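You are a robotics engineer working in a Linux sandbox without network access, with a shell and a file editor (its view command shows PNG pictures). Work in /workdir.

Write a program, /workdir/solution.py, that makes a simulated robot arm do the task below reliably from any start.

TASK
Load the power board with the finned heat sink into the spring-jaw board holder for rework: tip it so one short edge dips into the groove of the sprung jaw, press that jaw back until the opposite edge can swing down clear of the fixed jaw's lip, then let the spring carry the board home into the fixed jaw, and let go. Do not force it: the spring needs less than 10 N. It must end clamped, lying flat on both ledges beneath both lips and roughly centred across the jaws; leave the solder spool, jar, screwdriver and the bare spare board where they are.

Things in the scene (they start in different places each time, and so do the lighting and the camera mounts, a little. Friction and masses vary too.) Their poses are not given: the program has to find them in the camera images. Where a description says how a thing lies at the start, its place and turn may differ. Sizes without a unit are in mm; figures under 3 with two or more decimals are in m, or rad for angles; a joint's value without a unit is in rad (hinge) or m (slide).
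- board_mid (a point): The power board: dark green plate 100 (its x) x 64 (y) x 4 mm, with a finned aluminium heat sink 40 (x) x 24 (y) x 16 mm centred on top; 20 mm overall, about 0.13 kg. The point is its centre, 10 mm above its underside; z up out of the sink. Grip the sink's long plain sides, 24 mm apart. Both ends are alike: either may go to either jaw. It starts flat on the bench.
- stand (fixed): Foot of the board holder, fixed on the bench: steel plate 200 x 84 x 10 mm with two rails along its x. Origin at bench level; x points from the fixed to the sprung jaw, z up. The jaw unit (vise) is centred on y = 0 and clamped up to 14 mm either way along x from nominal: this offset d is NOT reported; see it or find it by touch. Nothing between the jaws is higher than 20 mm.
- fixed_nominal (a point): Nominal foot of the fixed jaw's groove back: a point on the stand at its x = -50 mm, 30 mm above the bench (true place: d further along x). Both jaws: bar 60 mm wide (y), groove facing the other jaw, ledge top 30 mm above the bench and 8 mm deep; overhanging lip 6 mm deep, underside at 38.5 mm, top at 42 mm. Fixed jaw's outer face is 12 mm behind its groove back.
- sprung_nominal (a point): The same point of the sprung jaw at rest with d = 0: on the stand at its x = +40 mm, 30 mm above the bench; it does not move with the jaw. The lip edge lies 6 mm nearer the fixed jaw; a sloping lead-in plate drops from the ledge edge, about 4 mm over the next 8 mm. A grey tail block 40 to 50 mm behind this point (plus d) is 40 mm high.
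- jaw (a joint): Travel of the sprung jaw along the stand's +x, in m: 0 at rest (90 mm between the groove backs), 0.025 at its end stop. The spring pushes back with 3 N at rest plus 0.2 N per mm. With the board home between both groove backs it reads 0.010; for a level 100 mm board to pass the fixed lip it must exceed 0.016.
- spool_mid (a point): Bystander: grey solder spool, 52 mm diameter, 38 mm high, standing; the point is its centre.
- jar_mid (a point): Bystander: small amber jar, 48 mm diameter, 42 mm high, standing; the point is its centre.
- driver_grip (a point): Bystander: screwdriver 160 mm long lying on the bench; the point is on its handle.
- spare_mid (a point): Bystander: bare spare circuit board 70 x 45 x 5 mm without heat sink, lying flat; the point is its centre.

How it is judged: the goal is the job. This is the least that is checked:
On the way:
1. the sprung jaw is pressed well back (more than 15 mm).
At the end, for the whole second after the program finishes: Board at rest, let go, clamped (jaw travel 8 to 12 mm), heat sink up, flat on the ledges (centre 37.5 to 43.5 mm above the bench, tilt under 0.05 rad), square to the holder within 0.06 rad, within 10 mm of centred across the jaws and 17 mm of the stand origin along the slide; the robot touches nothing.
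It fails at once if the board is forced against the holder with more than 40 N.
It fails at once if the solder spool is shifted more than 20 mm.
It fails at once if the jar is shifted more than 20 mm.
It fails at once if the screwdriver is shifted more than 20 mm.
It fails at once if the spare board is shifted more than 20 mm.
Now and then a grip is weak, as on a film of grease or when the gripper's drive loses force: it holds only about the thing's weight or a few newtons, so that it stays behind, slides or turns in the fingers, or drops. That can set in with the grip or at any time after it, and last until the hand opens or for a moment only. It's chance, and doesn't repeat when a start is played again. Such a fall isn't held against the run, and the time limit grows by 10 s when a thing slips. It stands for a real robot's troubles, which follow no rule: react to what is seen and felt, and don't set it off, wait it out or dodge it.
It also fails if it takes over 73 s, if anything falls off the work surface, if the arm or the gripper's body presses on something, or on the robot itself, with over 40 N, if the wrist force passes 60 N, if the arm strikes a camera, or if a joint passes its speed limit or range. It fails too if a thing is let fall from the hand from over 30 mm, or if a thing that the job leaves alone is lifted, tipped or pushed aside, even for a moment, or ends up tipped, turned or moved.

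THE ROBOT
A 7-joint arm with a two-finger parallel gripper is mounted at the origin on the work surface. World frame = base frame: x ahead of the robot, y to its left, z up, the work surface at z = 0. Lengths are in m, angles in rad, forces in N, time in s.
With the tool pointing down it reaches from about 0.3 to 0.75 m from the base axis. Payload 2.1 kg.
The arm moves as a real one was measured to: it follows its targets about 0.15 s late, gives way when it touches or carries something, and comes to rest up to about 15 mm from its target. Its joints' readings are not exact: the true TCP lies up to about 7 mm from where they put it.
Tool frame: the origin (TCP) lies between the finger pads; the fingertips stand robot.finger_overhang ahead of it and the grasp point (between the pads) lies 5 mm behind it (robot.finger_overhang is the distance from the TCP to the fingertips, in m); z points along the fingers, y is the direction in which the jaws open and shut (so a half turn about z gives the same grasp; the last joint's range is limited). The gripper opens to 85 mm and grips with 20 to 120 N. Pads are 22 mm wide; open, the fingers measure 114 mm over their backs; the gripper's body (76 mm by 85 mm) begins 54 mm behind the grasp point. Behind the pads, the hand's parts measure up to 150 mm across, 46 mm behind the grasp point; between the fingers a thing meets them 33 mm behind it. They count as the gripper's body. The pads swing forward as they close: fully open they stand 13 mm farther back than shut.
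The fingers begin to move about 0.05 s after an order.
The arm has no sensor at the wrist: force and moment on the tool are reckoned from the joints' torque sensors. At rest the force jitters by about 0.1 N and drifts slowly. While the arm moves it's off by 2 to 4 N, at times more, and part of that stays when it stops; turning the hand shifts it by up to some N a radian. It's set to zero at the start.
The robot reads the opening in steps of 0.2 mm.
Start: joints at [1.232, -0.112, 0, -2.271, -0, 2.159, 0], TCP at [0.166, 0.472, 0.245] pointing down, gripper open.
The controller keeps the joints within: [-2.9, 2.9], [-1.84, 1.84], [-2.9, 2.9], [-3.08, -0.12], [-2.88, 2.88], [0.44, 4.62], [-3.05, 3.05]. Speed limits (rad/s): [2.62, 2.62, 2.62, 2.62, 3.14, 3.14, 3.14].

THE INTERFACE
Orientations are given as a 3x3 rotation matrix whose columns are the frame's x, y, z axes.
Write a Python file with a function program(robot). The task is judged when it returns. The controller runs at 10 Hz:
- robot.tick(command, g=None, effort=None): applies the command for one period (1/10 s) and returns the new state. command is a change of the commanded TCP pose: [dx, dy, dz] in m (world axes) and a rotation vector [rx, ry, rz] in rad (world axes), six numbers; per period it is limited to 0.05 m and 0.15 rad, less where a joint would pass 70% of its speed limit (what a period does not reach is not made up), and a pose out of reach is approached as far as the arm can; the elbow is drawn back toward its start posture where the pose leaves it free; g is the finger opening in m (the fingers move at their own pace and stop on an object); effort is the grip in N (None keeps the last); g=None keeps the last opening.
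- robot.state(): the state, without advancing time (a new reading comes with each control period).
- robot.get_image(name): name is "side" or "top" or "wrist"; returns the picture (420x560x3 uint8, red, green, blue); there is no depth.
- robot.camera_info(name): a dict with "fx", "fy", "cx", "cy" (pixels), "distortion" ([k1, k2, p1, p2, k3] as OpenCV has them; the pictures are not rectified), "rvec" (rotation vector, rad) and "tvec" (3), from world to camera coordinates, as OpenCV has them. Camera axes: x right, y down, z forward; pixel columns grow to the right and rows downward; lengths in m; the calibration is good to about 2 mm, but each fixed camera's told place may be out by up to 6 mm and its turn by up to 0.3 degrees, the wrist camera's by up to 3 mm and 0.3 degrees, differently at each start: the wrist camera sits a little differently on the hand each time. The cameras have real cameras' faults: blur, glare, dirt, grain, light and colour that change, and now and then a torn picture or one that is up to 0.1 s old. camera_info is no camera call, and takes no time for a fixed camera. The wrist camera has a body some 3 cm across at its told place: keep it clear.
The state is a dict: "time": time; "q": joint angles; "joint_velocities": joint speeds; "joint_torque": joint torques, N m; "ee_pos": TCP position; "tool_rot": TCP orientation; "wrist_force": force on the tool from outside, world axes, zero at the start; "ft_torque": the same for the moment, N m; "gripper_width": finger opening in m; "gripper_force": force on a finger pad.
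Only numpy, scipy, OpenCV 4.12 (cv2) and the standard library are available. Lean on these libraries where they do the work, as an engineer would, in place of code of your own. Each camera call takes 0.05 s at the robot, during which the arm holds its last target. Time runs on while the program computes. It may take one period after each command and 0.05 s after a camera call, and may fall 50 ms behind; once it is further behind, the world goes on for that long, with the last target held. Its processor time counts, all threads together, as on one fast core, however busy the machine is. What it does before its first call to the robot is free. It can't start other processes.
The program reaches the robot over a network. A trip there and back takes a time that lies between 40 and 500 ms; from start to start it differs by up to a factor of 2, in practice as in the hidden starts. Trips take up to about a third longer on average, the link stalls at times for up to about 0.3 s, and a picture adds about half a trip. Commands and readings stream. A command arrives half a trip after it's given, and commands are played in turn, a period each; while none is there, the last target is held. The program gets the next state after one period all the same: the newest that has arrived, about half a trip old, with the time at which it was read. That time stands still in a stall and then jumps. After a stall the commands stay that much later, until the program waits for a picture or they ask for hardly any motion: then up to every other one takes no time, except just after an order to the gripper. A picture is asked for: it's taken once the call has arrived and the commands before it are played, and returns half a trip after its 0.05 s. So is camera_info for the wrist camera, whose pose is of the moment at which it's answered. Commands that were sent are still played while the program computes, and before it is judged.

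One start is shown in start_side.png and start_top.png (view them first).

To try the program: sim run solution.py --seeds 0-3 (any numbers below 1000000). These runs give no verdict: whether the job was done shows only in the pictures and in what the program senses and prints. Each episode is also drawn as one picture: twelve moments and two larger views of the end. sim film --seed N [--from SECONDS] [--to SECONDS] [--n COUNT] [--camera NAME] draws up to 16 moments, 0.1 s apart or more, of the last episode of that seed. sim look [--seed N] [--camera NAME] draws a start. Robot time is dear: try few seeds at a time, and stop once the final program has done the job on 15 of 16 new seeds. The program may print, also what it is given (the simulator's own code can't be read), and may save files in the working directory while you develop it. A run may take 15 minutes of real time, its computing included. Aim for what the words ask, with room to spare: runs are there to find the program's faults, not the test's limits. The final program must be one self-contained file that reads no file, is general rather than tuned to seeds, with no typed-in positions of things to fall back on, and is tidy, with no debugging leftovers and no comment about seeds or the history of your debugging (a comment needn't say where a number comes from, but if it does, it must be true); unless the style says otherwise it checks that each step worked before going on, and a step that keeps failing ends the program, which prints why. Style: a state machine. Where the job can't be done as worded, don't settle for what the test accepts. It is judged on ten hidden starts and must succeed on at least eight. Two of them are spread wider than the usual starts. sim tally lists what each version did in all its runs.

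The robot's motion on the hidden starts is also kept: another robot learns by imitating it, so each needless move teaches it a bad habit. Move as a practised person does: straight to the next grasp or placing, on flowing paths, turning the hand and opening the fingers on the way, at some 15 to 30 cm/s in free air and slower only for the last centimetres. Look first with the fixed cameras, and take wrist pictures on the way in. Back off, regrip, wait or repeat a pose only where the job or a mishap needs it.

View /workdir/start_side.png

View /workdir/start_top.png

```bash
cd /workdir; ls -la; sim --help; sim run --help; sim look --help; sim film --help; nproc; python3 -c "import sys;print(sys.version)"; pip list 2>/dev/null
```

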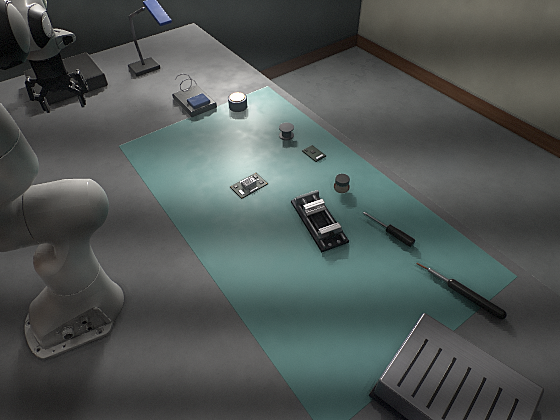

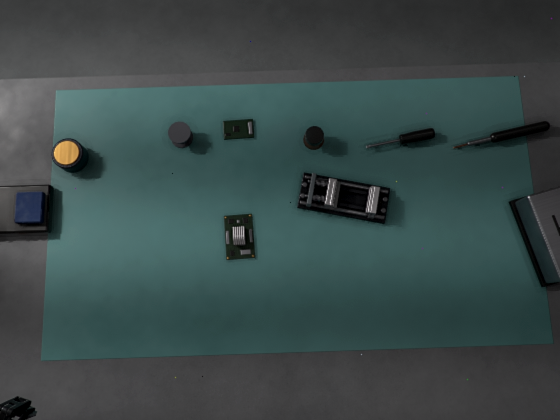

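```text
total 544
drwxr-xr-x  3 agent agent   4096 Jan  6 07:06 .
drwxr-xr-x 23 root  root    4096 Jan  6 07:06 ..
drwxr-xr-x  2 agent agent   4096 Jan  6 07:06 pics
-rw-r--r--  1 agent agent 339118 Jan  1  1970 start_side.png
-rw-r--r--  1 agent agent 201252 Jan  1  1970 start_top.png
usage: sim [-h] {run,look,film,tally} ...

positional arguments:
  {run,look,film,tally}

options:
  -h, --help            show this help message and exit
usage: sim run [-h] [--seeds SEEDS] [--film] program

positional arguments:
  program

options:
  -h, --help     show this help message and exit
  --seeds SEEDS
  --film
usage: sim look [-h] [--seed SEED] [--camera CAMERA]

options:
  -h, --help       show this help message and exit
  --seed SEED
  --camera CAMERA
usage: sim film [-h] [--seed SEED] [--from START] [--to STOP] [--n N]
                [--camera CAMERA]

options:
  -h, --help       show this help message and exit
  --seed SEED
  --from START
  --to STOP
  --n N
  --camera CAMERA
4
3.13.15 (main, Aug  5 2026, 12:25:43) [GCC 15.3.0]
```

```bash
cd /workdir; for s in 0 1 2 3 4 5; do sim look --seed $s --camera top; done; sim look --seed 0 --camera wrist;  sim look --seed 0 --camera side; ls pics; sim tally; python3 -c "import cv2,scipy,numpy;print(cv2.__version__,scipy.__version__,numpy.__version__)"; python3 -c "import matplotlib"
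```

```text
picture: /workdir/pics/look_1.png
picture: /workdir/pics/look_2.png
picture: /workdir/pics/look_3.png
picture: /workdir/pics/look_4.png
picture: /workdir/pics/look_5.png
picture: /workdir/pics/look_6.png
picture: /workdir/pics/look_7.png
picture: /workdir/pics/look_8.png
look_1.png
look_2.png
look_3.png
look_4.png
look_5.png
look_6.png
look_7.png
look_8.png
no runs yet
4.12.0 1.16.1 2.3.5
Traceback (most recent call last):
  File "<string>", line 1, in <module>
    import matplotlib
ModuleNotFoundError: No module named 'matplotlib'
```

```bash
cd /workdir; python3 -c "
import cv2,numpy as np
im=[cv2.imread(f'pics/look_{i}.png') for i in range(1,9)]
print([i.shape for i in im])
cv2.imwrite('m.png',np.vstack([np.hstack(im[0:3]),np.hstack(im[3:6]),np.hstack(im[6:8]+[im[0]*0])]))
a=cv2.imread('start_top.png')[150:280,200:410]
cv2.imwrite('z.png',cv2.resize(a,None,fx=6,fy=6,interpolation=cv2.INTER_CUBIC))
"
```

View /workdir/m.png

View /workdir/z.png

```text
[(420, 560, 3), (420, 560, 3), (420, 560, 3), (420, 560, 3), (420, 560, 3), (420, 560, 3), (420, 560, 3), (420, 560, 3)]
```

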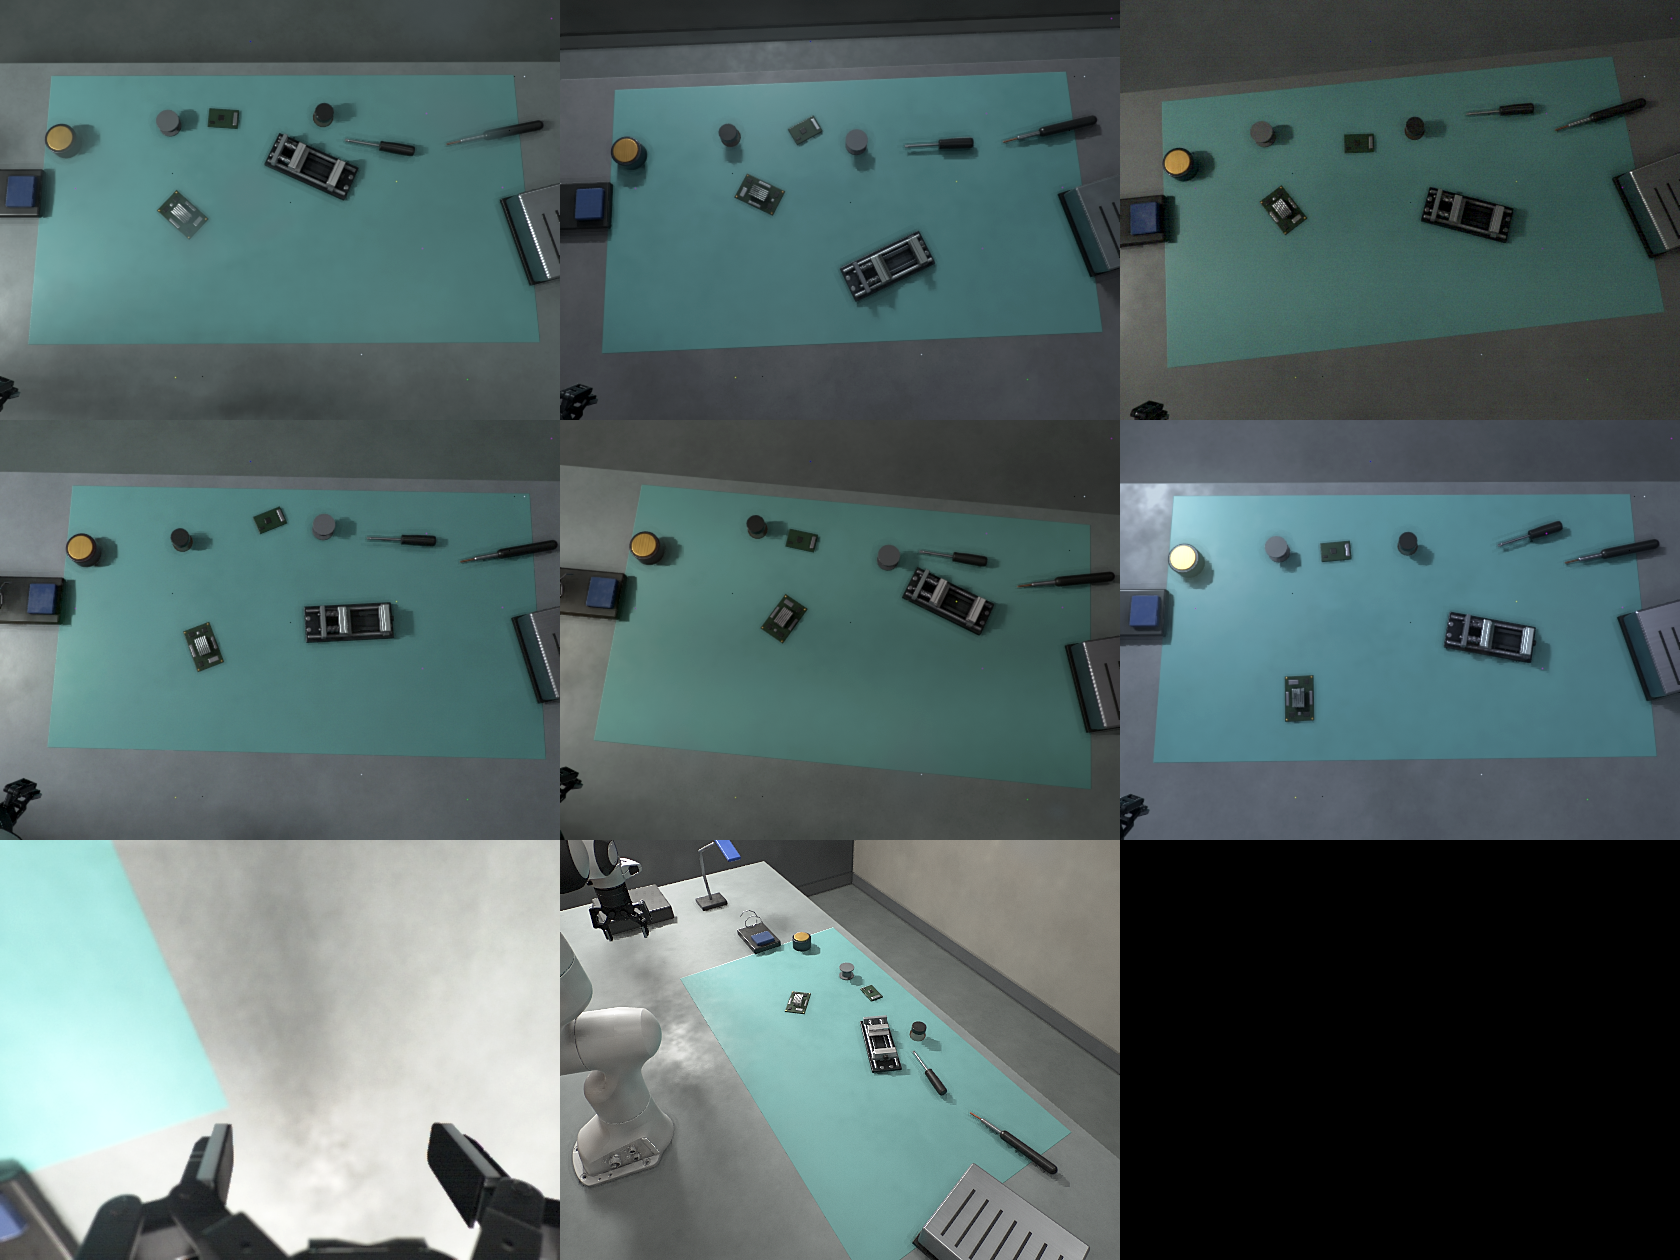

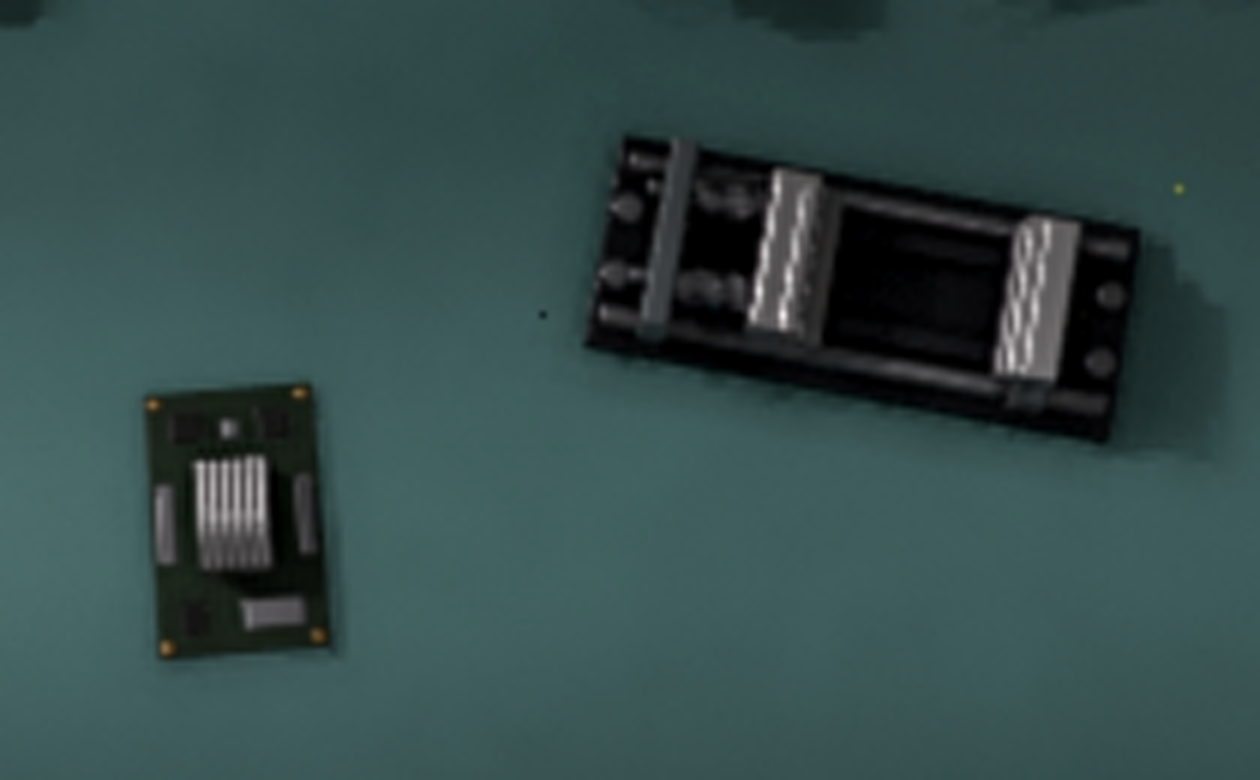

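```bash
cd /workdir; mkdir -p d; cat > p0.py <<'E'
import numpy as np, pickle, time, os
def program(robot):
    s=robot.state(); print(s, robot.finger_overhang, [a for a in dir(robot) if a[0]!='_'])
    D={'s':s}
    for n in ('top','side','wrist'):
        D[n]=(robot.get_image(n),robot.camera_info(n)); print(n,D[n][1],robot.state()['time'])
    k=0
    while os.path.exists(f'd/start{k}.pkl'): k+=1
    pickle.dump(D,open(f'd/start{k}.pkl','wb'))
E
sim run p0.py --seeds 0-1; ls d pics
```

```text
seed 0: ran (2.85 s)
  peaks (forces smoothed over 0.04 s; joint_speed as a share of its limit): {'wrist_N': 0.06, 'joint_speed': 0.0}
  printed:
    {'time': 0.0, 'q': array([ 1.23199697e+00, -1.07198139e-01,  6.08387862e-06, -2.27011403e+00,
           -8.67232213e-08,  2.15932443e+00,  5.92574079e-06]), 'joint_velocities': array([-0.00064668, -0.00052985, -0.00058814, -0.00036263,  0.00020316,
            0.00098758,  0.00018784]), 'joint_torque': array([-2.47260037e-02, -2.76919770e+01, -9.69657775e-02,  2.34266032e+01,
            6.64014979e-01,  2.52901497e+00, -5.17126947e-02]), 'ee_pos': array([0.16615208, 0.47151403, 0.24343538]), 'tool_rot': array([[ 3.32352637e-01,  9.43154442e-01, -1.19293505e-03],
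           [ 9.43148359e-01, -3.32354778e-01, -3.38754317e-03],
           [-3.59145405e-03,  7.44173546e-07, -9.99993551e-01]]), 'wrist_force': array([0., 0., 0.]), 'ft_torque': array([-0.00199967, -0.00129346, -0.00300783]), 'gripper_force': 0.0, 'gripper_width': 0.08537700000000001} 0.014 ['PlanningError', 'camera_info', 'finger_overhang', 'get_image', 'state', 'tick']
    top {'fx': 534.1700000000001, 'fy': 533.925, 'cx': 279.12666666666667, 'cy': 208.36833333333334, 'distortion': array([0., 0., 0., 0., 0.]), 'rvec': array([ 2.10994172, -2.1250209 ,  0.21447628]), 'tvec': array([0.01477466, 0.55902945, 1.09509399])} 0.3083
    side {'fx': 428.39124999999996, 'fy': 428.39124999999996, 'cx': 276.79625000000004, 'cy': 189.97875, 'distortion': array([0., 0., 0., 0., 0.]), 'rvec': array([ 2.28214656, -0.66580978,  0.28170783]), 'tvec': array([-0.46605929,  0.25457617,  1.03594849])} 0.7417
    wrist {'fx': 346.14124999999996, 'fy': 345.63374999999996, 'cx': 279.1675, 'cy': 209.9025, 'distortion': array([-0.05408,  0.05924,  0.00049, -0.00012, -0.0202 ]), 'rvec': array([-0.51142599, -3.00216973, -0.50000661]), 'tvec': array([ 0.02085122, -0.51380764,  0.21633365])} 1.425
seed 1: ran (2.6 s)
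  peaks (forces smoothed over 0.04 s; joint_speed as a share of its limit): {'wrist_N': 0.06, 'joint_speed': 0.0}
  printed:
    {'time': 0.0, 'q': array([ 1.23200079e+00, -1.07194643e-01,  7.64357797e-07, -2.27011783e+00,
            9.90798125e-07,  2.15933452e+00, -1.61370094e-06]), 'joint_velocities': array([-0.00054642, -0.00027523,  0.00071994,  0.0002305 ,  0.00028922,
            0.00046716,  0.00038427]), 'joint_torque': array([-2.11185479e-02, -2.76651341e+01, -8.40614182e-02,  2.34585567e+01,
            6.87926291e-01,  2.53932453e+00, -5.21329823e-02]), 'ee_pos': array([0.16615282, 0.47151463, 0.24343279]), 'tool_rot': array([[ 3.32347482e-01,  9.43156258e-01, -1.19339263e-03],
           [ 9.43150186e-01, -3.32349625e-01, -3.38441662e-03],
           [-3.58865731e-03, -7.46132979e-07, -9.99993561e-01]]), 'wrist_force': array([0., 0., 0.]), 'ft_torque': array([ 0.00296815, -0.006791  ,  0.00200919]), 'gripper_force': 0.0, 'gripper_width': 0.08537700000000001} 0.014 ['PlanningError', 'camera_info', 'finger_overhang', 'get_image', 'state', 'tick']
    top {'fx': 534.1700000000001, 'fy': 533.925, 'cx': 279.12666666666667, 'cy': 208.36833333333334, 'distortion': array([0., 0., 0., 0., 0.]), 'rvec': array([ 2.06521703, -2.15343557,  0.21424043]), 'tvec': array([0.04896446, 0.55351179, 1.11473857])} 0.2667
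    side {'fx': 428.39124999999996, 'fy': 428.39124999999996, 'cx': 276.79625000000004, 'cy': 189.97875, 'distortion': array([0., 0., 0., 0., 0.]), 'rvec': array([ 2.27816507, -0.70874307,  0.26222581]), 'tvec': array([-0.44864481,  0.27803026,  1.04067335])} 0.625
    wrist {'fx': 346.14124999999996, 'fy': 345.63374999999996, 'cx': 279.1675, 'cy': 209.9025, 'distortion': array([-0.05408,  0.05924,  0.00049, -0.00012, -0.0202 ]), 'rvec': array([-0.51142648, -3.00216977, -0.50000657]), 'tvec': array([ 0.02085455, -0.51380626,  0.21632988])} 1.2
2 run
d:
start0.pkl
start1.pkl

pics:
look_1.png
look_2.png
look_3.png
look_4.png
look_5.png
look_6.png
look_7.png
look_8.png
```

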